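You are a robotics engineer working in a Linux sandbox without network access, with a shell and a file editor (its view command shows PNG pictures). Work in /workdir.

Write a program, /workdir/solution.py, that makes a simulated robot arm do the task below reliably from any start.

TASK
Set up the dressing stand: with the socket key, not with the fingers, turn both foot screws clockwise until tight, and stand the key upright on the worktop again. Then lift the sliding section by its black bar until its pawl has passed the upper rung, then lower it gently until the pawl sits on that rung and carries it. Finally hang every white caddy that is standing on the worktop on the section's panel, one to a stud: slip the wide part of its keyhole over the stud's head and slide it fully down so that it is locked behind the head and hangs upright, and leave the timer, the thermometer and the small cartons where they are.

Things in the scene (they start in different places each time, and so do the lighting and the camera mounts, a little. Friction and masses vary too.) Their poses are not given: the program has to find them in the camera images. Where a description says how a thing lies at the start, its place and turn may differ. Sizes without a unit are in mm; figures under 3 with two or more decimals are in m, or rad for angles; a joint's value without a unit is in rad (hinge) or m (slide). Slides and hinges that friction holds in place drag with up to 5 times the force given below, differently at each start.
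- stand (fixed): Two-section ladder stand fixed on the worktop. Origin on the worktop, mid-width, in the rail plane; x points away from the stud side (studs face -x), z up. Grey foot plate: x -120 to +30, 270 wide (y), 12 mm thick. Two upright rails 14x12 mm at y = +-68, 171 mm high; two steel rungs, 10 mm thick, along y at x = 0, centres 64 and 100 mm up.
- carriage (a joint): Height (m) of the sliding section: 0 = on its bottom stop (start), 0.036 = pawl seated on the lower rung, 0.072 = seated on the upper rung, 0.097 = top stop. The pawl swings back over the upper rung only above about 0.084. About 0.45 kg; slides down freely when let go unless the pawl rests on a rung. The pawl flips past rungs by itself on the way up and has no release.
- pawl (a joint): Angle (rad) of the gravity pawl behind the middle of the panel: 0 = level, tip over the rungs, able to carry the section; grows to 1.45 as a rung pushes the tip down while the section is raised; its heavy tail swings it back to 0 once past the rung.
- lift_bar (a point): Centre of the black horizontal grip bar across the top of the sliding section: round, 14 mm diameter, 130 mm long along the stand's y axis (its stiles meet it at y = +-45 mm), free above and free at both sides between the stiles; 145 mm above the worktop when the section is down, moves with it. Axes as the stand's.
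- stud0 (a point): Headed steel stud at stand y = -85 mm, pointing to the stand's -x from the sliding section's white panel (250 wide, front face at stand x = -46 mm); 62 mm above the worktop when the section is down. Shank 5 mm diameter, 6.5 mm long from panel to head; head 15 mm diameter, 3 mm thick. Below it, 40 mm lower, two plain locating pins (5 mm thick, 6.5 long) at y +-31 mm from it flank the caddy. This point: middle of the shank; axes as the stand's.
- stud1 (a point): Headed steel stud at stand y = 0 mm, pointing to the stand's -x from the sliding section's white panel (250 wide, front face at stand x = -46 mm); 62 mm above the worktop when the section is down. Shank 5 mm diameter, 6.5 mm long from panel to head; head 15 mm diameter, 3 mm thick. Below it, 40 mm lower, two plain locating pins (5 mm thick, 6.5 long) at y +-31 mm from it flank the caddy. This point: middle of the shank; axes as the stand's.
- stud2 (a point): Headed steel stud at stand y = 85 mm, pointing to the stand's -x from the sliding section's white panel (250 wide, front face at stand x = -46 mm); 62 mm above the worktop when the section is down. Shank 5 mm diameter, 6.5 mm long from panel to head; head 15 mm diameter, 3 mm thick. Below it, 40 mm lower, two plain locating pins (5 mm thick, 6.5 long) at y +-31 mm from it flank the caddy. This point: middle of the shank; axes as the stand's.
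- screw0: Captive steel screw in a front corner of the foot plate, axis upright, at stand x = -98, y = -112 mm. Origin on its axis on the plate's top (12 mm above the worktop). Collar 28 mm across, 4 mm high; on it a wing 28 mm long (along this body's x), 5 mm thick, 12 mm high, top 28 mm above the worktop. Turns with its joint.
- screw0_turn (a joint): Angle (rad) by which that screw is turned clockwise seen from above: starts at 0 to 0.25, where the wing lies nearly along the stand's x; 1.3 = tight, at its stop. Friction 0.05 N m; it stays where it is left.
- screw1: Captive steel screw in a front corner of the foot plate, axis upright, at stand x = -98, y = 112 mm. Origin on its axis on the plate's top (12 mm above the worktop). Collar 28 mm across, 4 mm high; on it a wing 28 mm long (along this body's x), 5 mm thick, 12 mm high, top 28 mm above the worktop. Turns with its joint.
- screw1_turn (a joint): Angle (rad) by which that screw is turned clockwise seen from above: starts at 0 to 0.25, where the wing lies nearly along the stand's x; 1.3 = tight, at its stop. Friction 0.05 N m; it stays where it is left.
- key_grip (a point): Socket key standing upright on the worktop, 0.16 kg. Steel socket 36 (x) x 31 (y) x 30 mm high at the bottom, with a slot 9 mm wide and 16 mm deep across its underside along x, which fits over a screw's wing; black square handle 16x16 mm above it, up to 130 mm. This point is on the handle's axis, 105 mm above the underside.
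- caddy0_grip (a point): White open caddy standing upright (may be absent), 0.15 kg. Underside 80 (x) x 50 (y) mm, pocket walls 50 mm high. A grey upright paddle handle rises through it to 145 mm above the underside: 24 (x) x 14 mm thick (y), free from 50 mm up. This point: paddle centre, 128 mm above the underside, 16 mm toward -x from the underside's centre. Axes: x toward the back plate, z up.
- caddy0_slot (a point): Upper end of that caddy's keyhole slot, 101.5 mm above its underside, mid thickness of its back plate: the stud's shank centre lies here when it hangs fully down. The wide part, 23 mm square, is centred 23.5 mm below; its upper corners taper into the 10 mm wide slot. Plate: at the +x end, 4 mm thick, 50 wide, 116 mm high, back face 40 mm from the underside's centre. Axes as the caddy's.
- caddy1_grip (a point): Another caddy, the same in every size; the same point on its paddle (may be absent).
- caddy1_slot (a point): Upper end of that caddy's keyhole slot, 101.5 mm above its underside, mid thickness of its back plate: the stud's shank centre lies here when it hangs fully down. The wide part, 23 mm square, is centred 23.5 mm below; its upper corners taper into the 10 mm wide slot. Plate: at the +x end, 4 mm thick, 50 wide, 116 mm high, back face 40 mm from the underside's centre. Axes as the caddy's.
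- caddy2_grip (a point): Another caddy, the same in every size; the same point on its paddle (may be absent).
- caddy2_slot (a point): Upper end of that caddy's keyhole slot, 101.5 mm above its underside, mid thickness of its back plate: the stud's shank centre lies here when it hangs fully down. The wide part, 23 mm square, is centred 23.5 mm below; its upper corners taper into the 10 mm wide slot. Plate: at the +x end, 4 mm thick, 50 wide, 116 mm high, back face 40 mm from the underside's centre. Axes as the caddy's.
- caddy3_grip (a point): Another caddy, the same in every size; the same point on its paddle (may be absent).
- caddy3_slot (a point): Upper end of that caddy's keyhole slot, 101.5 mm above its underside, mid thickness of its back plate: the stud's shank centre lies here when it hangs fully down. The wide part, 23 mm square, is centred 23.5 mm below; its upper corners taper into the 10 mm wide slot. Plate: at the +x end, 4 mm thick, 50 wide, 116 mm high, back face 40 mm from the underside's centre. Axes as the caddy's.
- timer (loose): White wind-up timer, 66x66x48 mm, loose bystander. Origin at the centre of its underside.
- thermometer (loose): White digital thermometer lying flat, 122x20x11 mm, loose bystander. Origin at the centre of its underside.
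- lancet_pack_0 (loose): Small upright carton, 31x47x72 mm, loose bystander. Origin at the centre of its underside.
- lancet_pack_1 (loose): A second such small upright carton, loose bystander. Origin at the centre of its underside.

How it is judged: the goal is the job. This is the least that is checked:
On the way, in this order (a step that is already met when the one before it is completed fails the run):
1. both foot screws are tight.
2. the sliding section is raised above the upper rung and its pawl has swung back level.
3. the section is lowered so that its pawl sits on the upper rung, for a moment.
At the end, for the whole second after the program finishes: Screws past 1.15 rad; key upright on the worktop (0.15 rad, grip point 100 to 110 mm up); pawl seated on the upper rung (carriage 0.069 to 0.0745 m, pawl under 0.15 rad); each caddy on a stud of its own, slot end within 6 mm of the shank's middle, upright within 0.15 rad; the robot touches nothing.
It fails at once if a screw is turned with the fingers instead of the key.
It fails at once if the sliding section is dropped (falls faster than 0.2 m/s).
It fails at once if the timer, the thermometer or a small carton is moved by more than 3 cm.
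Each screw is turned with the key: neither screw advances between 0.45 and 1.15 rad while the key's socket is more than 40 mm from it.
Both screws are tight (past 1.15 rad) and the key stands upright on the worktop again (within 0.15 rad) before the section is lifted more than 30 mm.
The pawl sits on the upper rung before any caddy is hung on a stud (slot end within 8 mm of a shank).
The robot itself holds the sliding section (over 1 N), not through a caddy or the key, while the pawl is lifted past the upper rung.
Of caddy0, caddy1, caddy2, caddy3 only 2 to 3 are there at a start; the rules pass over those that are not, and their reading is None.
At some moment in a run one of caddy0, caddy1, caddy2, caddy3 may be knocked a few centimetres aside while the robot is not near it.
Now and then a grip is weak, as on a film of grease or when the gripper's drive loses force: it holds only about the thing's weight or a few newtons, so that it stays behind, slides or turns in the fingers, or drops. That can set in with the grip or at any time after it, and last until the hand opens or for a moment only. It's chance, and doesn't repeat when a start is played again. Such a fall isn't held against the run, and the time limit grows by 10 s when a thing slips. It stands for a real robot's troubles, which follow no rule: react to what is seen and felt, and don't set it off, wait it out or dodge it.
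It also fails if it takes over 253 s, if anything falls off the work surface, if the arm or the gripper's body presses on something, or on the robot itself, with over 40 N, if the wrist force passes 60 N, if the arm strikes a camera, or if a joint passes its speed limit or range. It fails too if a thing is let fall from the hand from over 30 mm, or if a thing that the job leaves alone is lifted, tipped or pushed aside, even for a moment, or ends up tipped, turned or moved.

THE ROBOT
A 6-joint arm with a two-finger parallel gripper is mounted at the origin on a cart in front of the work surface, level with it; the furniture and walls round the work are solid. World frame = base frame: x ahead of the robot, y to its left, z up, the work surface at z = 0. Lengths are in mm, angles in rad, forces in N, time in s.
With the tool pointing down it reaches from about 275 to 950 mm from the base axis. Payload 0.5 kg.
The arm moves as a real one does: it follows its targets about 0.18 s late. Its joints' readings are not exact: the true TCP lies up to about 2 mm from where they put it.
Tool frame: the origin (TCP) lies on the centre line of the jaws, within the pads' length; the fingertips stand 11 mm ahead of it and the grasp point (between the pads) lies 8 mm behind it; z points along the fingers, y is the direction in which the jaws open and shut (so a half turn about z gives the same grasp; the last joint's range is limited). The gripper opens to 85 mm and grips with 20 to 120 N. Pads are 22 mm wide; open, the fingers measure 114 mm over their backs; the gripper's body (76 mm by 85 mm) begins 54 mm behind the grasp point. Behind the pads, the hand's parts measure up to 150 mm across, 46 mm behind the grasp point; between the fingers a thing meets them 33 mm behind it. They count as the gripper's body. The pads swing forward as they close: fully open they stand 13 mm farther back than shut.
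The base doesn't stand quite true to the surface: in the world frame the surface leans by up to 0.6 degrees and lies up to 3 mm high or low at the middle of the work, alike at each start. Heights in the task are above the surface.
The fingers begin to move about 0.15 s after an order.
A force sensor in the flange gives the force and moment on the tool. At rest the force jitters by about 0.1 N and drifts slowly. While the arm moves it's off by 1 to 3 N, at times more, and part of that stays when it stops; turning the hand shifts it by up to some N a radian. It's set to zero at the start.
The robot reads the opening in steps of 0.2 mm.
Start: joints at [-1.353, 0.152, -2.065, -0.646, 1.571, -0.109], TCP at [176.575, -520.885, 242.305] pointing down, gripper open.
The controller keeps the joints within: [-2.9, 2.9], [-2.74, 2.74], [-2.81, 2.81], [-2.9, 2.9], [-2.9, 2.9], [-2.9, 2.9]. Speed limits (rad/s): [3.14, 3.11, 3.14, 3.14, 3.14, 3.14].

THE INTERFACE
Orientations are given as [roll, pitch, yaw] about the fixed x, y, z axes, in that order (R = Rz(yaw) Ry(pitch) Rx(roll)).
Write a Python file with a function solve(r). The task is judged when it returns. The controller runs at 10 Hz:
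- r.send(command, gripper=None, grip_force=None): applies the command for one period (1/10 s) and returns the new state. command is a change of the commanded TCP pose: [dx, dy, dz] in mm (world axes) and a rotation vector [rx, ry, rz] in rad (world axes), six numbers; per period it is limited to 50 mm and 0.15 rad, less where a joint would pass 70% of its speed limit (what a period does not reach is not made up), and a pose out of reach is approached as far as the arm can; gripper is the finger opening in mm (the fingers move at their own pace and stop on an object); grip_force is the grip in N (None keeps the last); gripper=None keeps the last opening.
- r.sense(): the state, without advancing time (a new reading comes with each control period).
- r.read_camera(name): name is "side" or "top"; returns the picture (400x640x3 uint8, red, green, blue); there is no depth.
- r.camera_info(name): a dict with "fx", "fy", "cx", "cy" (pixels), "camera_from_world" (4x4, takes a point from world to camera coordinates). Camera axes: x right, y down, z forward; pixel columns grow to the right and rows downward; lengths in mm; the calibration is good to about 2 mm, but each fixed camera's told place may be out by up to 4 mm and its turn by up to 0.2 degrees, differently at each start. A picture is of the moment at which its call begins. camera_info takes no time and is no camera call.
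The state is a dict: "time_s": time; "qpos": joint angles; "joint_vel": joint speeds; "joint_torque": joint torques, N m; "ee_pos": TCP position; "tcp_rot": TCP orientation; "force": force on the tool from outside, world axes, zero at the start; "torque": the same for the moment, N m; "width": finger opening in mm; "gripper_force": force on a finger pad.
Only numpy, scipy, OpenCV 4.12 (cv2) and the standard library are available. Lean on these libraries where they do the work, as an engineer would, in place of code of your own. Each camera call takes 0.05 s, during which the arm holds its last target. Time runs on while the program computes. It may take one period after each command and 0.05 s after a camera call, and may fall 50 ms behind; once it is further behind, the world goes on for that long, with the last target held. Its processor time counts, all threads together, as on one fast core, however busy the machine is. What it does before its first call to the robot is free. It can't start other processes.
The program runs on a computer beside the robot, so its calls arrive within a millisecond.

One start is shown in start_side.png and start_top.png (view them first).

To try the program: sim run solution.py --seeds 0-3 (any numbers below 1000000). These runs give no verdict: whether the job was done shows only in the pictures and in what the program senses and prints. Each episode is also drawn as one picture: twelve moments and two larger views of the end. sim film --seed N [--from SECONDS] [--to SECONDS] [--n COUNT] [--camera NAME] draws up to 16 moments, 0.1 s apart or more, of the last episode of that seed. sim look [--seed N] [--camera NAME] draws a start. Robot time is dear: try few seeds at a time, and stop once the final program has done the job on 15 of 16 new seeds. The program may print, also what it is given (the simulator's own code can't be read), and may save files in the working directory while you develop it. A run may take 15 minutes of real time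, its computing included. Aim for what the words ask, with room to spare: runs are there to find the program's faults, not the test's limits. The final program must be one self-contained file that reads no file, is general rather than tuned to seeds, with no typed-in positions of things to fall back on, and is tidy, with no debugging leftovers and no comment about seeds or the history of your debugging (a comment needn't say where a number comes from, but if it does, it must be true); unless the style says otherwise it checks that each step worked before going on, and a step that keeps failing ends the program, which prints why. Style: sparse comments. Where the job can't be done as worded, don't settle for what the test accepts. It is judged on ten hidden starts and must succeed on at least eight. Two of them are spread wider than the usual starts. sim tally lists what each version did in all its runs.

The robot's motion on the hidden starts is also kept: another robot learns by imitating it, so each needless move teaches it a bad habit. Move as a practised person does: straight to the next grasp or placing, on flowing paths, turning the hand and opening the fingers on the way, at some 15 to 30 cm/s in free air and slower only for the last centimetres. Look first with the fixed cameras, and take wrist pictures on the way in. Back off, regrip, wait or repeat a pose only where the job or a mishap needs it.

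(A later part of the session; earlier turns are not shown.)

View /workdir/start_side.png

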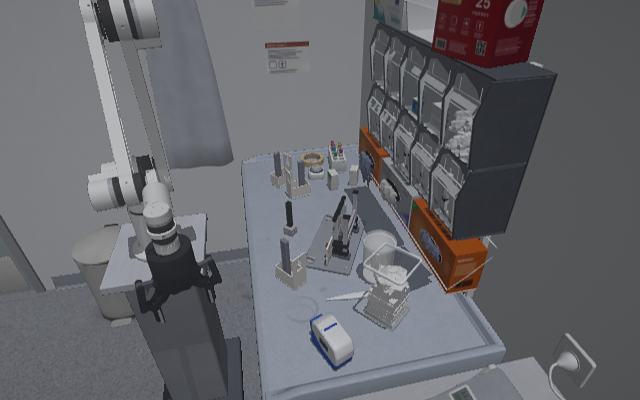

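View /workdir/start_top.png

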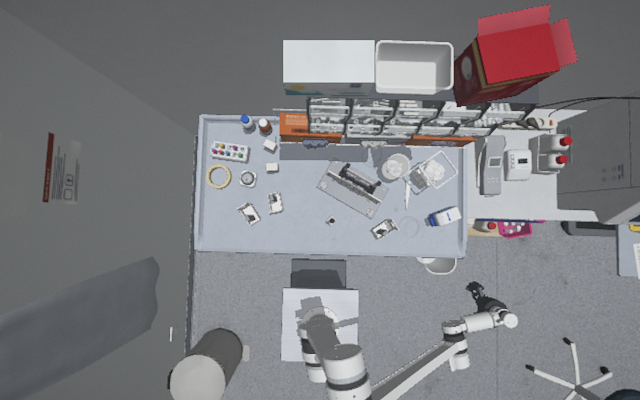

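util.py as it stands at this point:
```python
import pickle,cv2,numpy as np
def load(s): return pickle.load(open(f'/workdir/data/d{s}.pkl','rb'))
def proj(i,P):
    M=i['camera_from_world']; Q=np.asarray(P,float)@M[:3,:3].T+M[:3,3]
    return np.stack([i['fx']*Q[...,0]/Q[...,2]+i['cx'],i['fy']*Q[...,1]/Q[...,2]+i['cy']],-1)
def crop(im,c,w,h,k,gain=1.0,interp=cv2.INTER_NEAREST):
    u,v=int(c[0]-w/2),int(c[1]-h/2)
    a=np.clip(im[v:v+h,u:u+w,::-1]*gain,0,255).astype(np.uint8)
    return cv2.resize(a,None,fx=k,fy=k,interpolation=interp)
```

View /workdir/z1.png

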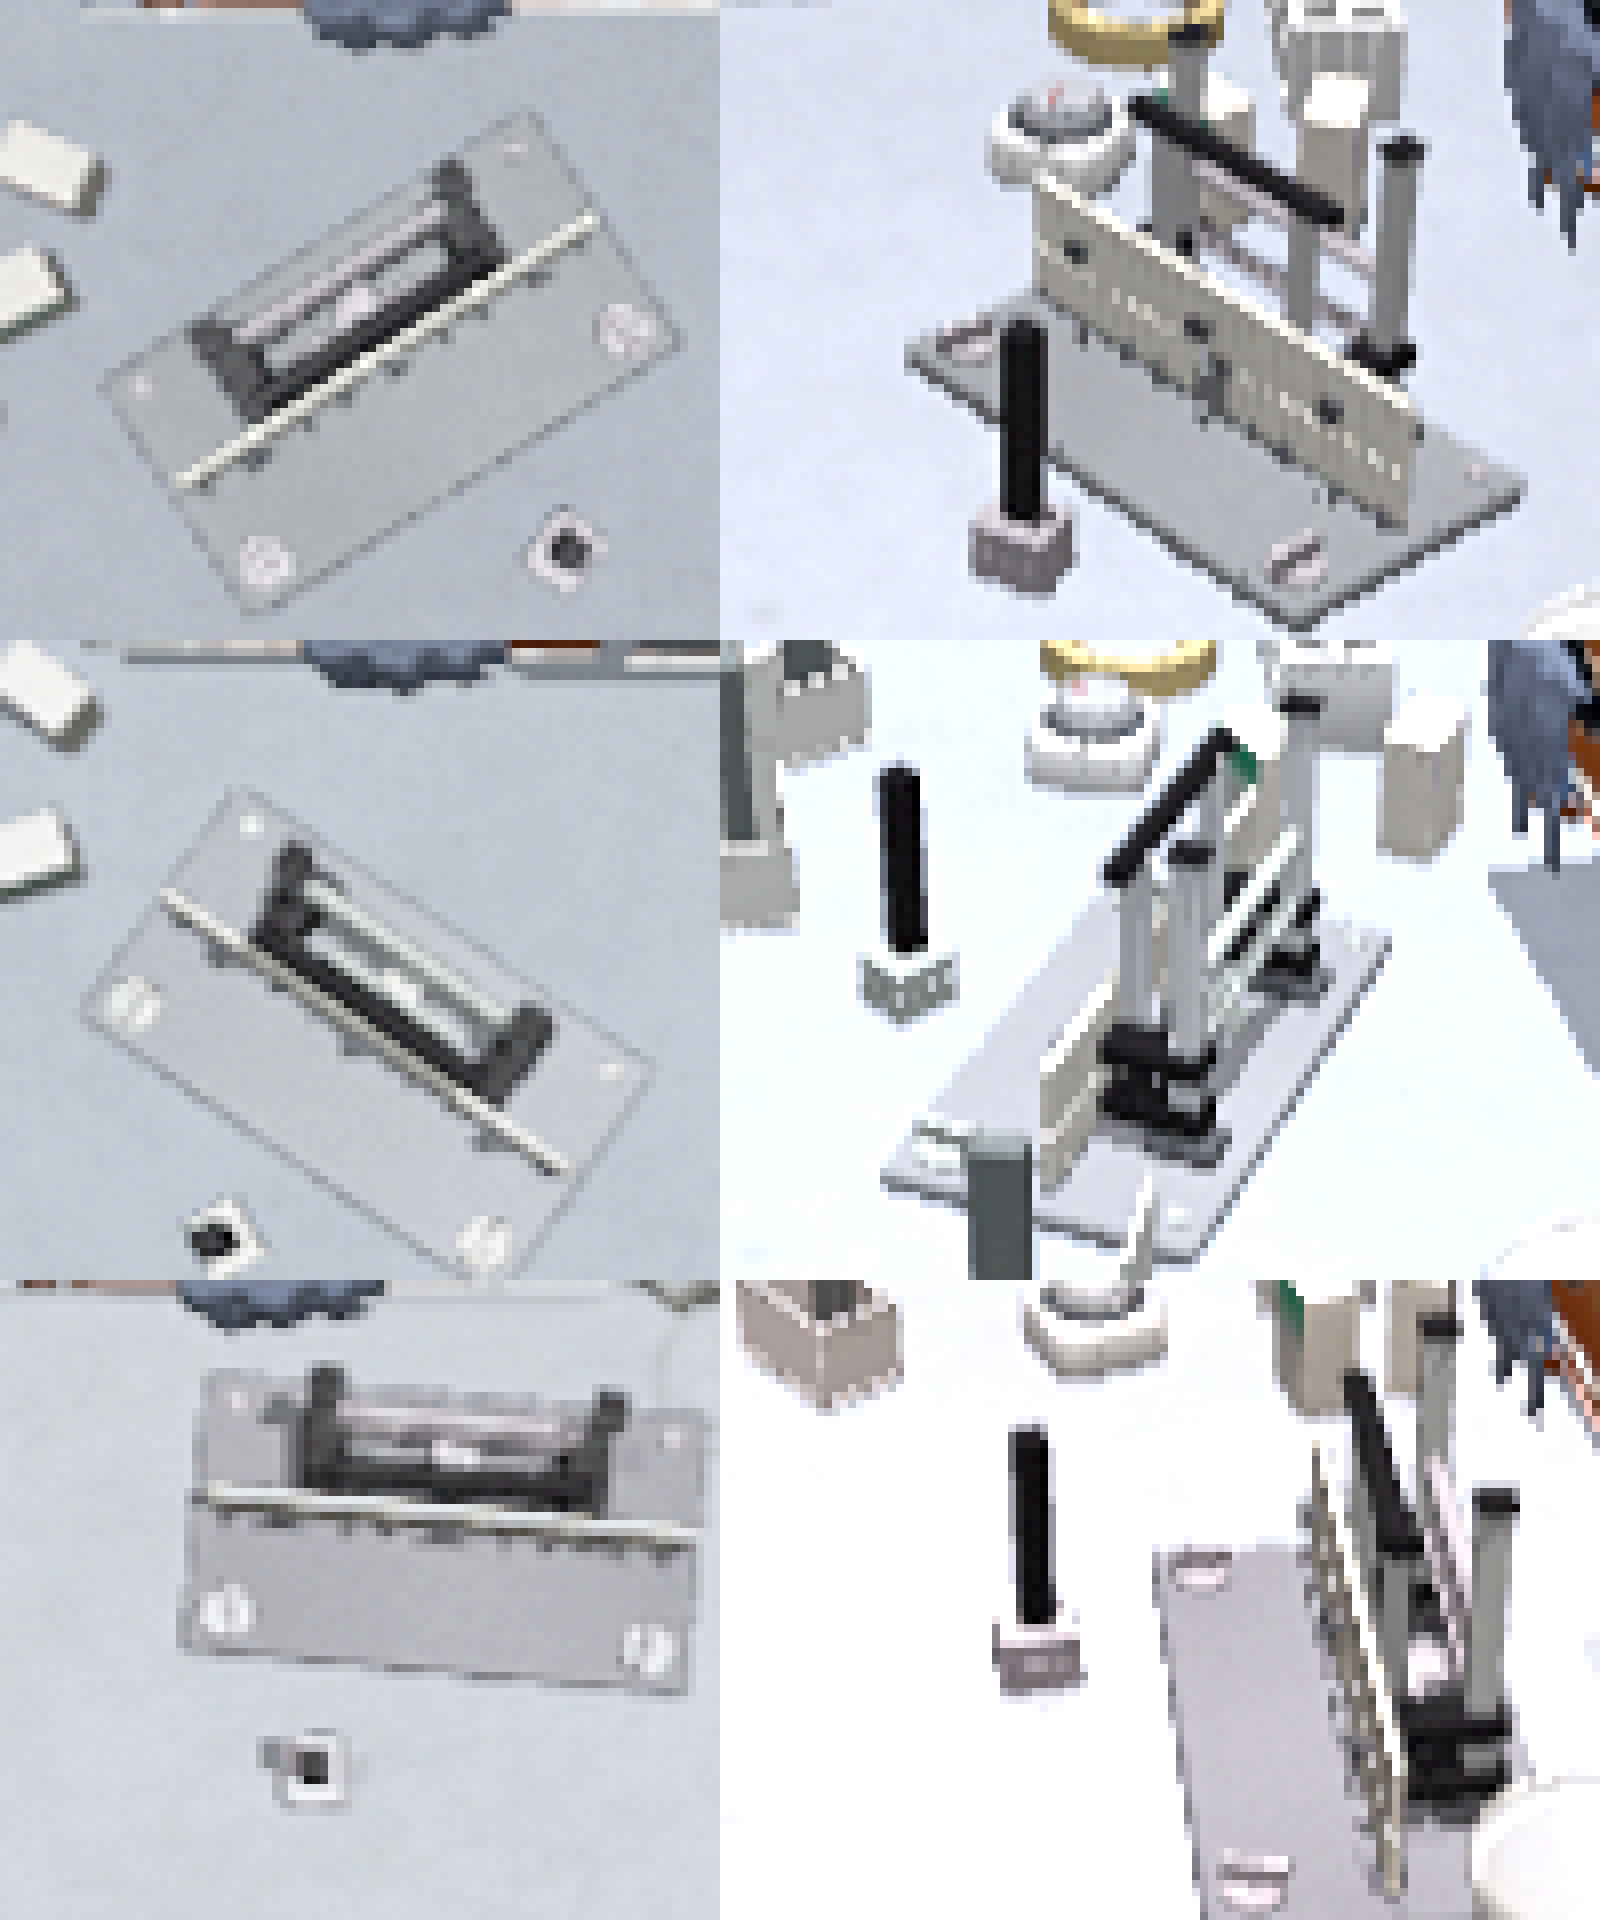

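```bash
cd /workdir; cat > vis.py <<'E'
import cv2
import numpy as np
from scipy.spatial.transform import Rotation

cv2.setNumThreads(1)

# ---------------------------------------------------------------- geometry

def pose(x=0.0, y=0.0, z=0.0, yaw=0.0):
    c, s = np.cos(yaw), np.sin(yaw)
    return np.array([[c, -s, 0, x], [s, c, 0, y], [0, 0, 1, z], [0, 0, 0, 1.0]])


def at(T, *p):
    return T[:3, :3] @ np.array(p, float) + T[:3, 3]


def heading(T):
    return np.arctan2(T[1, 0], T[0, 0])


def wrap(a, period=2 * np.pi):
    return (a + period / 2) % period - period / 2


def nudged(T, d):
    """T shifted by d[:3] and turned about its own origin by the rotation vector d[3:]."""
    out = T.copy()
    out[:3, :3] = cv2.Rodrigues(np.array(d[3:], float))[0] @ T[:3, :3]
    out[:3, 3] += d[:3]
    return out

# ---------------------------------------------------------------- models

# Rough brightness of a material's top and side faces, relative to the worktop.
SHADES = dict(white=(1.2, 0.85), paddle=(0.62, 0.45), black=(0.25, 0.16), steel=(1.12, 0.72),
              plate=(0.92, 0.55), rail=(0.9, 0.72), stud=(0.5, 0.4))


class Model:
    """Boxes and cylinders (material, x range, y range, z range[, cylinder axis])."""

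    def __init__(self, parts):
        self.lo = np.array([[min(r) for r in p[1:4]] for p in parts], float)
        self.hi = np.array([[max(r) for r in p[1:4]] for p in parts], float)
        faces, normals, owner, labels = [], [], [], []
        for i, part in enumerate(parts):
            if len(part) > 4:
                axis, a = part[4], (np.arange(12) + 0.5) * np.pi / 6
                ring = 1.02 * np.c_[np.cos(a), np.sin(a)]
            else:
                axis, ring = 2, np.array([[1, 1], [-1, 1], [-1, -1], [1, -1]])
            half, mid = (self.hi[i] - self.lo[i]) / 2, (self.hi[i] + self.lo[i]) / 2
            ends = [np.insert(ring, axis, e, axis=1) for e in (-1, 1)]
            sides = [np.array([ends[0][k - 1], ends[0][k], ends[1][k], ends[1][k - 1]])
                     for k in range(len(ring))]
            for unit in ends + sides:
                n = unit.mean(0)
                k = np.argmax(np.abs(n) + [0, 0.01, 0.02])
                faces.append(mid + half * unit)
                normals.append(n)
                owner.append(i)
                labels.append((part[0], k, np.sign(n[k])))
        self.kinds = sorted(set(labels))
        self.label = np.array([self.kinds.index(l) + 1 for l in labels])
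        self.normals, self.owner = np.array(normals), np.array(owner)
        self.vertices = np.vstack(faces)
        self.ends = np.cumsum([0] + [len(f) for f in faces])
        self.offsets = np.sum(self.normals * self.vertices[self.ends[:-1]], 1)
        self.apart = self.hi[:, None] <= self.lo[None] + 1e-6

    def shades(self, T):
        return np.array([1.0] + [SHADES[m][int(T[2, k] * s < 0.7)] for m, k, s in self.kinds])

    def visible(self, eye):
        """The faces turned to the eye, back to front."""
        low = self.apart & (eye < self.hi)[:, None]
        high = self.apart & (eye > self.lo)[None]
        cannot_hide = high.any(2) | low.any(2).T
        hides = (~cannot_hide & cannot_hide.T).astype(np.float32)
        rank = np.zeros(len(hides), np.float32)
        for _ in range(10):
            rank = (hides * (rank + 1)).max(1)
        faces = np.flatnonzero(self.normals @ eye > self.offsets)
        return faces[np.argsort(rank[self.owner[faces]], kind="stable")]


def both(material, x, y, z, *axis):
    return [(material, x, (s * y[0], s * y[1]), z, *axis) for s in (-1, 1)]


def around(c, half):
    return (c - half, c + half)


G = dict(bar=-30., pt=5., p0=14., p1=80., b0=24., b1=38., b2=60., b3=74., by0=56., by1=80., bx=13., cap=9., capz=175.,
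         sx=6., sy=6., fx=16., fy=14., fz=18.)


def stand_parts(g=G):
    back = -46 + g['pt']
    return ([("plate", (-120, 30), (-135, 135), (0, 12)),
             ("white", (-46, back), (-125, 125), (g['p0'], g['p1'])),
             ("black", around(g['bar'], 7), (-65, 65), (138, 152), 1),
             ("steel", (-5, 5), (-56, 56), (59, 69), 1),
             ("steel", (-5, 5), (-62, 62), (95, 105), 1)]
            + both("rail", (-7, 7), (62, 74), (g['b3'], 169))
            + both("rail", (-7, 7), (62, 74), (g['b1'], g['b2']))
            + both("stud", around(0, g['fx']), around(68, g['fy']), (12, g['fz']))
            + both("black", around(0, g['cap']), around(68, g['cap'] - 1), (169, g['capz']))
            + both("black", (back, g['bx']), (g['by0'], g['by1']), (g['b0'], g['b1']))
            + both("black", (back, g['bx']), (g['by0'], g['by1']), (g['b2'], g['b3']))
            + both("rail", around(g['bar'], g['sx']), around(45, g['sy']), (20, 138))
            + both("steel", around(-98, 14), around(112, 14), (12, 16), 2)
            + both("steel", around(-98, 14), around(112, 2.5), (16, 28))
            + [("stud", (-55.5, -52.5), around(y, 7.5), around(62, 7.5), 0) for y in (-85, 0, 85)])


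STAND = Model(stand_parts())
KEY = Model([("black", (-8, 8), (-8, 8), (30, 130)), ("steel", (-18, 18), (-15.5, 15.5), (16, 30))]
            + both("steel", (-18, 18), (4.5, 15.5), (0, 16)))
CADDY = Model([("paddle", (-28, -4), (-7, 7), (4, 145)),
               ("white", (-37, 36), (-22, 22), (0, 4)),
               ("white", (-40, -37), (-22, 22), (0, 50)),
               ("white", (36, 40), (-25, 25), (0, 66.5)),
               ("white", (36, 40), (-25, 25), (104, 116))]
              + both("white", (-40, 36), (22, 25), (0, 50))
              + both("white", (36, 40), (11.5, 25), (66.5, 92))
              + both("white", (36, 40), (5, 25), (92, 104)))

# ---------------------------------------------------------------- vision

BLUR = 0.5


class Camera:
    def __init__(self, info):
        self.M = np.array(info["camera_from_world"], float)
        self.f = np.array([info["fx"], info["fy"]])
        self.c = np.array([info["cx"], info["cy"]])

    def eye(self):
        return -self.M[:3, :3].T @ self.M[:3, 3]

    def project(self, points, T=np.eye(4)):
        M = self.M @ T
        q = points @ M[:3, :3].T + M[:3, 3]
        return q[..., :2] / q[..., 2:] * self.f + self.c

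    def aim(self, seen, true):
        """Correct the calibration so that what was seen at one point comes out at the other."""
        a, b = (at(self.M, *p) for p in (seen, true))
        turn = np.cross(b / np.linalg.norm(b), a / np.linalg.norm(a))
        self.M[:3] = cv2.Rodrigues(turn)[0] @ self.M[:3]

    def window(self, model, T, margin):
        uv = self.project(model.vertices, T)
        lo = np.clip(np.floor(uv.min(0)) - margin, 0, (630, 390))
        hi = np.clip(np.ceil(uv.max(0)) + margin + 1, lo + 4, (640, 400))
        return lo.astype(int), hi.astype(int)

    def faces(self, model, T):
        return model.visible(T[:3, :3].T @ (self.eye() - T[:3, 3]))

    def draw(self, model, T, window, scale, faces=None):
        lo, hi = window
        uv = (self.project(model.vertices, T) - lo + 0.5) * scale - 0.5
        uv = np.rint(uv * 16).astype(np.int32)
        labels = np.zeros(((hi - lo) * scale)[::-1], np.uint8)
        ends, label = model.ends.tolist(), model.label.tolist()
        for f in (self.faces(model, T) if faces is None else faces).tolist():
            cv2.fillConvexPoly(labels, uv[ends[f]:ends[f + 1]], label[f], 8, 4)
        return labels


def cut(image, window):
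    lo, hi = window
    return image[lo[1]:hi[1], lo[0]:hi[0]]


def shrink(image, scale):
    small = cv2.resize(image, None, fx=1 / scale, fy=1 / scale, interpolation=cv2.INTER_AREA)
    return cv2.GaussianBlur(small, (3, 3), BLUR)


def detail(grey):
    root = np.sqrt(grey)
    return cv2.GaussianBlur(root, (0, 0), 0.7) - cv2.GaussianBlur(root, (0, 0), 2.5)


class View:
    def __init__(self, camera, image):
        self.camera, self.image = camera, image.astype(np.float32)
        self.grey = cv2.cvtColor(self.image, cv2.COLOR_RGB2GRAY)
        self.level = float(np.median(self.grey[170:300, 250:400]))

    def match(self, model, T, places):
        """Correlation of the model's picture, drawn at T, with the image at each of the places."""
        cam = self.camera
        lo, hi = window = cam.window(model, T, 3)
        labels = cam.draw(model, T, window, 2)
        template = detail(shrink(model.shades(T).astype(np.float32)[labels], 2))
        mid = at(T, *(model.lo.min(0) + model.hi.max(0)) / 2)
        corners = cam.project(places - T[:3, 3] + mid) - cam.project(mid) + lo
        corners = np.clip(corners.reshape(-1, 2), 0, (639, 399) - (hi - lo)).astype(np.float32)
        first = np.floor(corners.min(0)).astype(int)
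        last = np.ceil(corners.max(0)).astype(int) + hi - lo
        patch = detail(cut(self.grey, (first, last)) / self.level)
        score = cv2.matchTemplate(patch, template, cv2.TM_CCORR_NORMED)
        grid = (corners - first).astype(np.float32).reshape(*places.shape[:2], 2)
        return cv2.remap(score, grid, None, cv2.INTER_LINEAR, borderMode=cv2.BORDER_REPLICATE)


def search(views, model, rests, box, step=4.0, tile=40):
    """Best correlation, and the resting pose that gives it, at each point of a grid over the box."""
    xs, ys = np.arange(box[0], box[1], step), np.arange(box[2], box[3], step)
    grid = np.dstack(np.meshgrid(xs, ys, indexing="ij"))
    scores = np.zeros((len(rests), len(xs), len(ys)), np.float32)
    for i in np.array_split(np.arange(len(xs)), -(-len(xs) // tile)):
        for j in np.array_split(np.arange(len(ys)), -(-len(ys) // tile)):
            cell = np.s_[i[0]:i[-1] + 1, j[0]:j[-1] + 1]
            places = np.insert(grid[cell], 2, 0.0, axis=2)
            centre = pose(*places.mean((0, 1)))
            for k, rest in enumerate(rests):
                for view in views:
                    scores[k][cell] += view.match(model, centre @ rest, places + rest[:3, 3]) / len(views)
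    return grid, scores


def peaks(grid, scores, rests, count, spacing):
    best, found = scores.max(0), []
    for _ in range(count):
        i = np.unravel_index(np.argmax(best), best.shape)
        found.append((float(best[i]), pose(*grid[i]) @ rests[np.argmax(scores[:, i[0], i[1]])]))
        best[np.linalg.norm(grid - grid[i], axis=2) < spacing] = -1
    return found


def compare(view, model, T, moves, window=None, scale=4, debug=None):
    """Paint the model with the colours that fit best; give the misfit and its normal equations."""
    cam = view.camera
    window = window or cam.window(model, T, 4)
    faces = cam.faces(model, T)
    image = cut(view.image, window) / view.level
    h, w = image.shape[:2]
    labels = cam.draw(model, T, window, scale, faces)
    n = len(model.kinds) + 1
    pixel = (np.arange(h * scale) // scale)[:, None] * w + np.arange(w * scale) // scale
    cover = np.bincount((pixel * n + labels).ravel(), minlength=h * w * n).reshape(h, w, n)
    cover = cv2.GaussianBlur(cover.astype(np.float32) / scale ** 2, (3, 3), BLUR)
    clear = (cover[..., 0] > 0.97).astype(np.float32)
    back = sum(k * cv2.GaussianBlur(image * clear[..., None], (0, 0), s) for k, s in ((1, 1.0), (0.02, 4)))
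    mass = sum(k * cv2.GaussianBlur(clear, (0, 0), s) for k, s in ((1, 1.0), (0.02, 4)))
    back = (back + 1e-6) / (mass[..., None] + 1e-6)
    inside = np.flatnonzero(cover[..., 0].ravel() < 0.995)
    A = cover.reshape(-1, n)[inside, 1:]
    b = (image - cover[..., :1] * back).reshape(-1, 3)[inside]
    prior = model.shades(T)[1:, None]
    weight = np.ones((len(inside), 1), np.float32)
    for _ in range(3):
        colours = np.linalg.solve(A.T @ (A * weight) + 0.3 * np.eye(n - 1), A.T @ (b * weight) + 0.3 * prior)
        residual = b - A @ colours
        error = np.mean(residual ** 2, 1, keepdims=True) / 0.1 ** 2
        weight = 1 / (1 + error)
    palette = np.zeros((256, 1, 4), np.float32)
    palette[1:n, 0, :3], palette[0, 0, 3] = colours, 1

    def painted(P):
        small = shrink(cv2.LUT(cv2.merge([cam.draw(model, P, window, scale, faces)] * 4), palette), scale)
        return small[..., :3] + small[..., 3:] * back

    if debug is not None:
        debug.append((image, painted(T)))
    root = np.sqrt(weight)
    J = np.array([((painted(nudged(T, m)) - painted(nudged(T, -m))).reshape(-1, 3)[inside] * root / 2).ravel()
                  for m in moves]).reshape(len(moves), 3 * len(inside))
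    return np.log1p(error).sum(), len(inside), J @ J.T, J @ (residual * root).ravel()


def flat_moves(turn):
    return np.array([[1.2, 0, 0, 0, 0, 0], [0, 1.2, 0, 0, 0, 0], [0, 0, 0, 0, 0, turn]])


def refine(views, model, T, moves, rounds=6):
    for _ in range(rounds):
        fits = [compare(view, model, T, moves) for view in views]
        H, g = sum(f[2] for f in fits), sum(f[3] for f in fits)
        step = np.clip(1.3 * np.linalg.solve(H + 1e-3 * np.eye(len(moves)), g), -3, 3)
        T = nudged(T, step @ moves)
        if np.abs(step).max() < 0.08:
            break
    return T, sum(f[0] for f in fits) / sum(f[1] for f in fits)
E
cat > t1.py <<'E'
from vis import *
from util import load
import time,pickle
def show(views,model,T,k=6):
    D=[]
    for v in views: compare(v,model,T,[],debug=D)
    out=[]
    for a,b in D:
        x=np.hstack([a,b,0.75+2*(a-b)])[...,::-1]
        out.append(cv2.resize(np.clip(x*170,0,255).astype(np.uint8),None,fx=k,fy=k,interpolation=cv2.INTER_NEAREST))
    return out
def tile(ims,W=1900):
    rows=[];cur=[];w=0
    for a in ims:
        if w+a.shape[1]>W and cur: rows.append(cur);cur=[];w=0
        cur.append(a);w+=a.shape[1]+6
    rows.append(cur);R=[]
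    for r in rows:
        h=max(a.shape[0] for a in r)+6
        x=np.hstack([np.pad(a,((0,h-a.shape[0]),(0,6),(0,0))) for a in r]); R.append(np.pad(x,((0,0),(0,W+20-x.shape[1]),(0,0))))
    return np.vstack(R)
def getviews(s):
    d=load(s); return [View(Camera(d[n+'_i']),d[n]) for n in ('top','side')]
def f(T): return '(%.1f %.1f %.3f)'%(T[0,3],T[1,3],heading(T))
if __name__=='__main__':
  res={};ims=[]
  for s in range(24):
    V=getviews(s);t=time.process_time()
    rests=[pose(yaw=a) for a in np.arange(-1.1,1.11,0.1)]
    g,sc=search(V[:1],STAND,rests,(450,760,-250,250),tile=70)
    p=peaks(g,sc,rests,2,60);t1=time.process_time()
    Tt,e=refine(V[:1],STAND,p[0][1],flat_moves(0.012));Ts,e2=refine(V[1:],STAND,Tt,flat_moves(0.012),10)
    print(s,'%.2f %.2f'%(p[0][0],p[1][0]),f(p[0][1]),f(Tt),f(Ts),'%.2f %.2f'%(e,e2),'t %.2f %.2f'%(t1-t,time.process_time()-t1))
    res[s]=(Tt,Ts)
    if s in(3,12,5): ims+=show(V[:1],STAND,Tt)+show(V[1:],STAND,Ts)
  pickle.dump(res,open('stand.pkl','wb')); cv2.imwrite('z1.png',tile(ims))
E
export OPENBLAS_NUM_THREADS=1; python3 t1.py
```

View /workdir/z1.png

```text
0 0.45 0.31 (654.0 102.0 0.100) (655.1 104.1 0.154) (653.4 105.7 0.159) 0.45 0.61 t 0.25 0.19
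1 0.38 0.26 (678.0 -14.0 0.000) (677.0 -16.9 0.014) (677.0 -17.5 -0.002) 0.78 1.00 t 0.25 0.15
2 0.54 0.25 (598.0 -118.0 -0.600) (597.3 -121.1 -0.632) (595.2 -119.2 -0.621) 0.50 0.96 t 0.24 0.21
3 0.42 0.25 (610.0 66.0 0.500) (611.0 69.6 0.537) (615.3 70.2 0.547) 0.45 0.70 t 0.24 0.18
4 0.33 0.24 (654.0 -2.0 0.100) (654.1 -1.8 0.109) (659.1 -5.9 0.111) 0.36 0.53 t 0.25 0.19
5 0.40 0.25 (674.0 -46.0 -0.100) (675.7 -48.0 -0.109) (675.9 -48.1 -0.112) 0.39 0.71 t 0.24 0.09
6 0.39 0.23 (666.0 -6.0 0.100) (665.9 -7.6 0.113) (669.0 -10.7 0.092) 0.68 0.88 t 0.23 0.18
7 0.38 0.23 (634.0 -58.0 -0.300) (635.1 -59.3 -0.365) (634.5 -62.4 -0.393) 0.51 0.61 t 0.22 0.13
8 0.39 0.21 (610.0 -34.0 -0.100) (613.5 -34.8 -0.168) (618.3 -41.5 -0.183) 0.45 0.64 t 0.25 0.20
9 0.44 0.23 (658.0 6.0 0.300) (657.1 9.5 0.258) (650.1 9.5 0.252) 0.79 0.64 t 0.25 0.23
10 0.42 0.28 (650.0 -26.0 -0.400) (651.0 -27.7 -0.402) (649.5 -25.2 -0.392) 0.32 0.48 t 0.25 0.18
11 0.52 0.23 (590.0 54.0 -0.200) (586.2 52.5 -0.199) (588.3 56.1 -0.177) 1.00 0.94 t 0.25 0.18
12 0.53 0.25 (594.0 34.0 -0.600) (592.7 35.6 -0.578) (588.9 33.5 -0.557) 0.37 0.81 t 0.24 0.20
13 0.49 0.21 (674.0 50.0 -0.100) (675.1 52.1 -0.040) (675.9 53.2 -0.005) 0.45 0.61 t 0.26 0.18
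14 0.48 0.25 (674.0 42.0 0.100) (675.4 45.3 0.120) (675.4 36.2 0.113) 0.43 0.64 t 0.23 0.19
15 0.36 0.25 (622.0 18.0 0.500) (625.3 19.8 0.427) (630.6 16.2 0.367) 0.39 0.67 t 0.23 0.23
16 0.45 0.25 (670.0 -30.0 -0.100) (669.3 -33.1 -0.149) (669.7 -37.1 -0.166) 0.77 0.96 t 0.23 0.18
17 0.39 0.33 (674.0 42.0 0.000) (673.1 44.6 -0.010) (675.9 39.7 -0.003) 0.75 1.02 t 0.24 0.20
18 0.58 0.29 (602.0 -38.0 -0.100) (601.1 -37.6 -0.091) (598.2 -37.6 -0.095) 0.33 0.60 t 0.19 0.10
19 0.45 0.36 (682.0 -2.0 0.000) (683.9 -4.5 -0.027) (683.9 -11.7 -0.040) 0.41 0.72 t 0.21 0.16
20 0.43 0.26 (678.0 42.0 0.100) (679.1 44.4 0.083) (681.2 42.1 0.075) 0.71 0.73 t 0.20 0.17
21 0.35 0.26 (666.0 -6.0 0.100) (666.5 -7.7 0.053) (660.5 -19.1 0.057) 0.43 0.70 t 0.21 0.18
22 0.45 0.25 (638.0 -30.0 -0.100) (640.1 -30.0 -0.102) (641.1 -29.9 -0.103) 0.40 0.51 t 0.20 0.07
23 0.43 0.21 (658.0 -10.0 -0.100) (659.4 -15.3 -0.111) (657.9 -14.7 -0.110) 0.66 0.89 t 0.20 0.11
```

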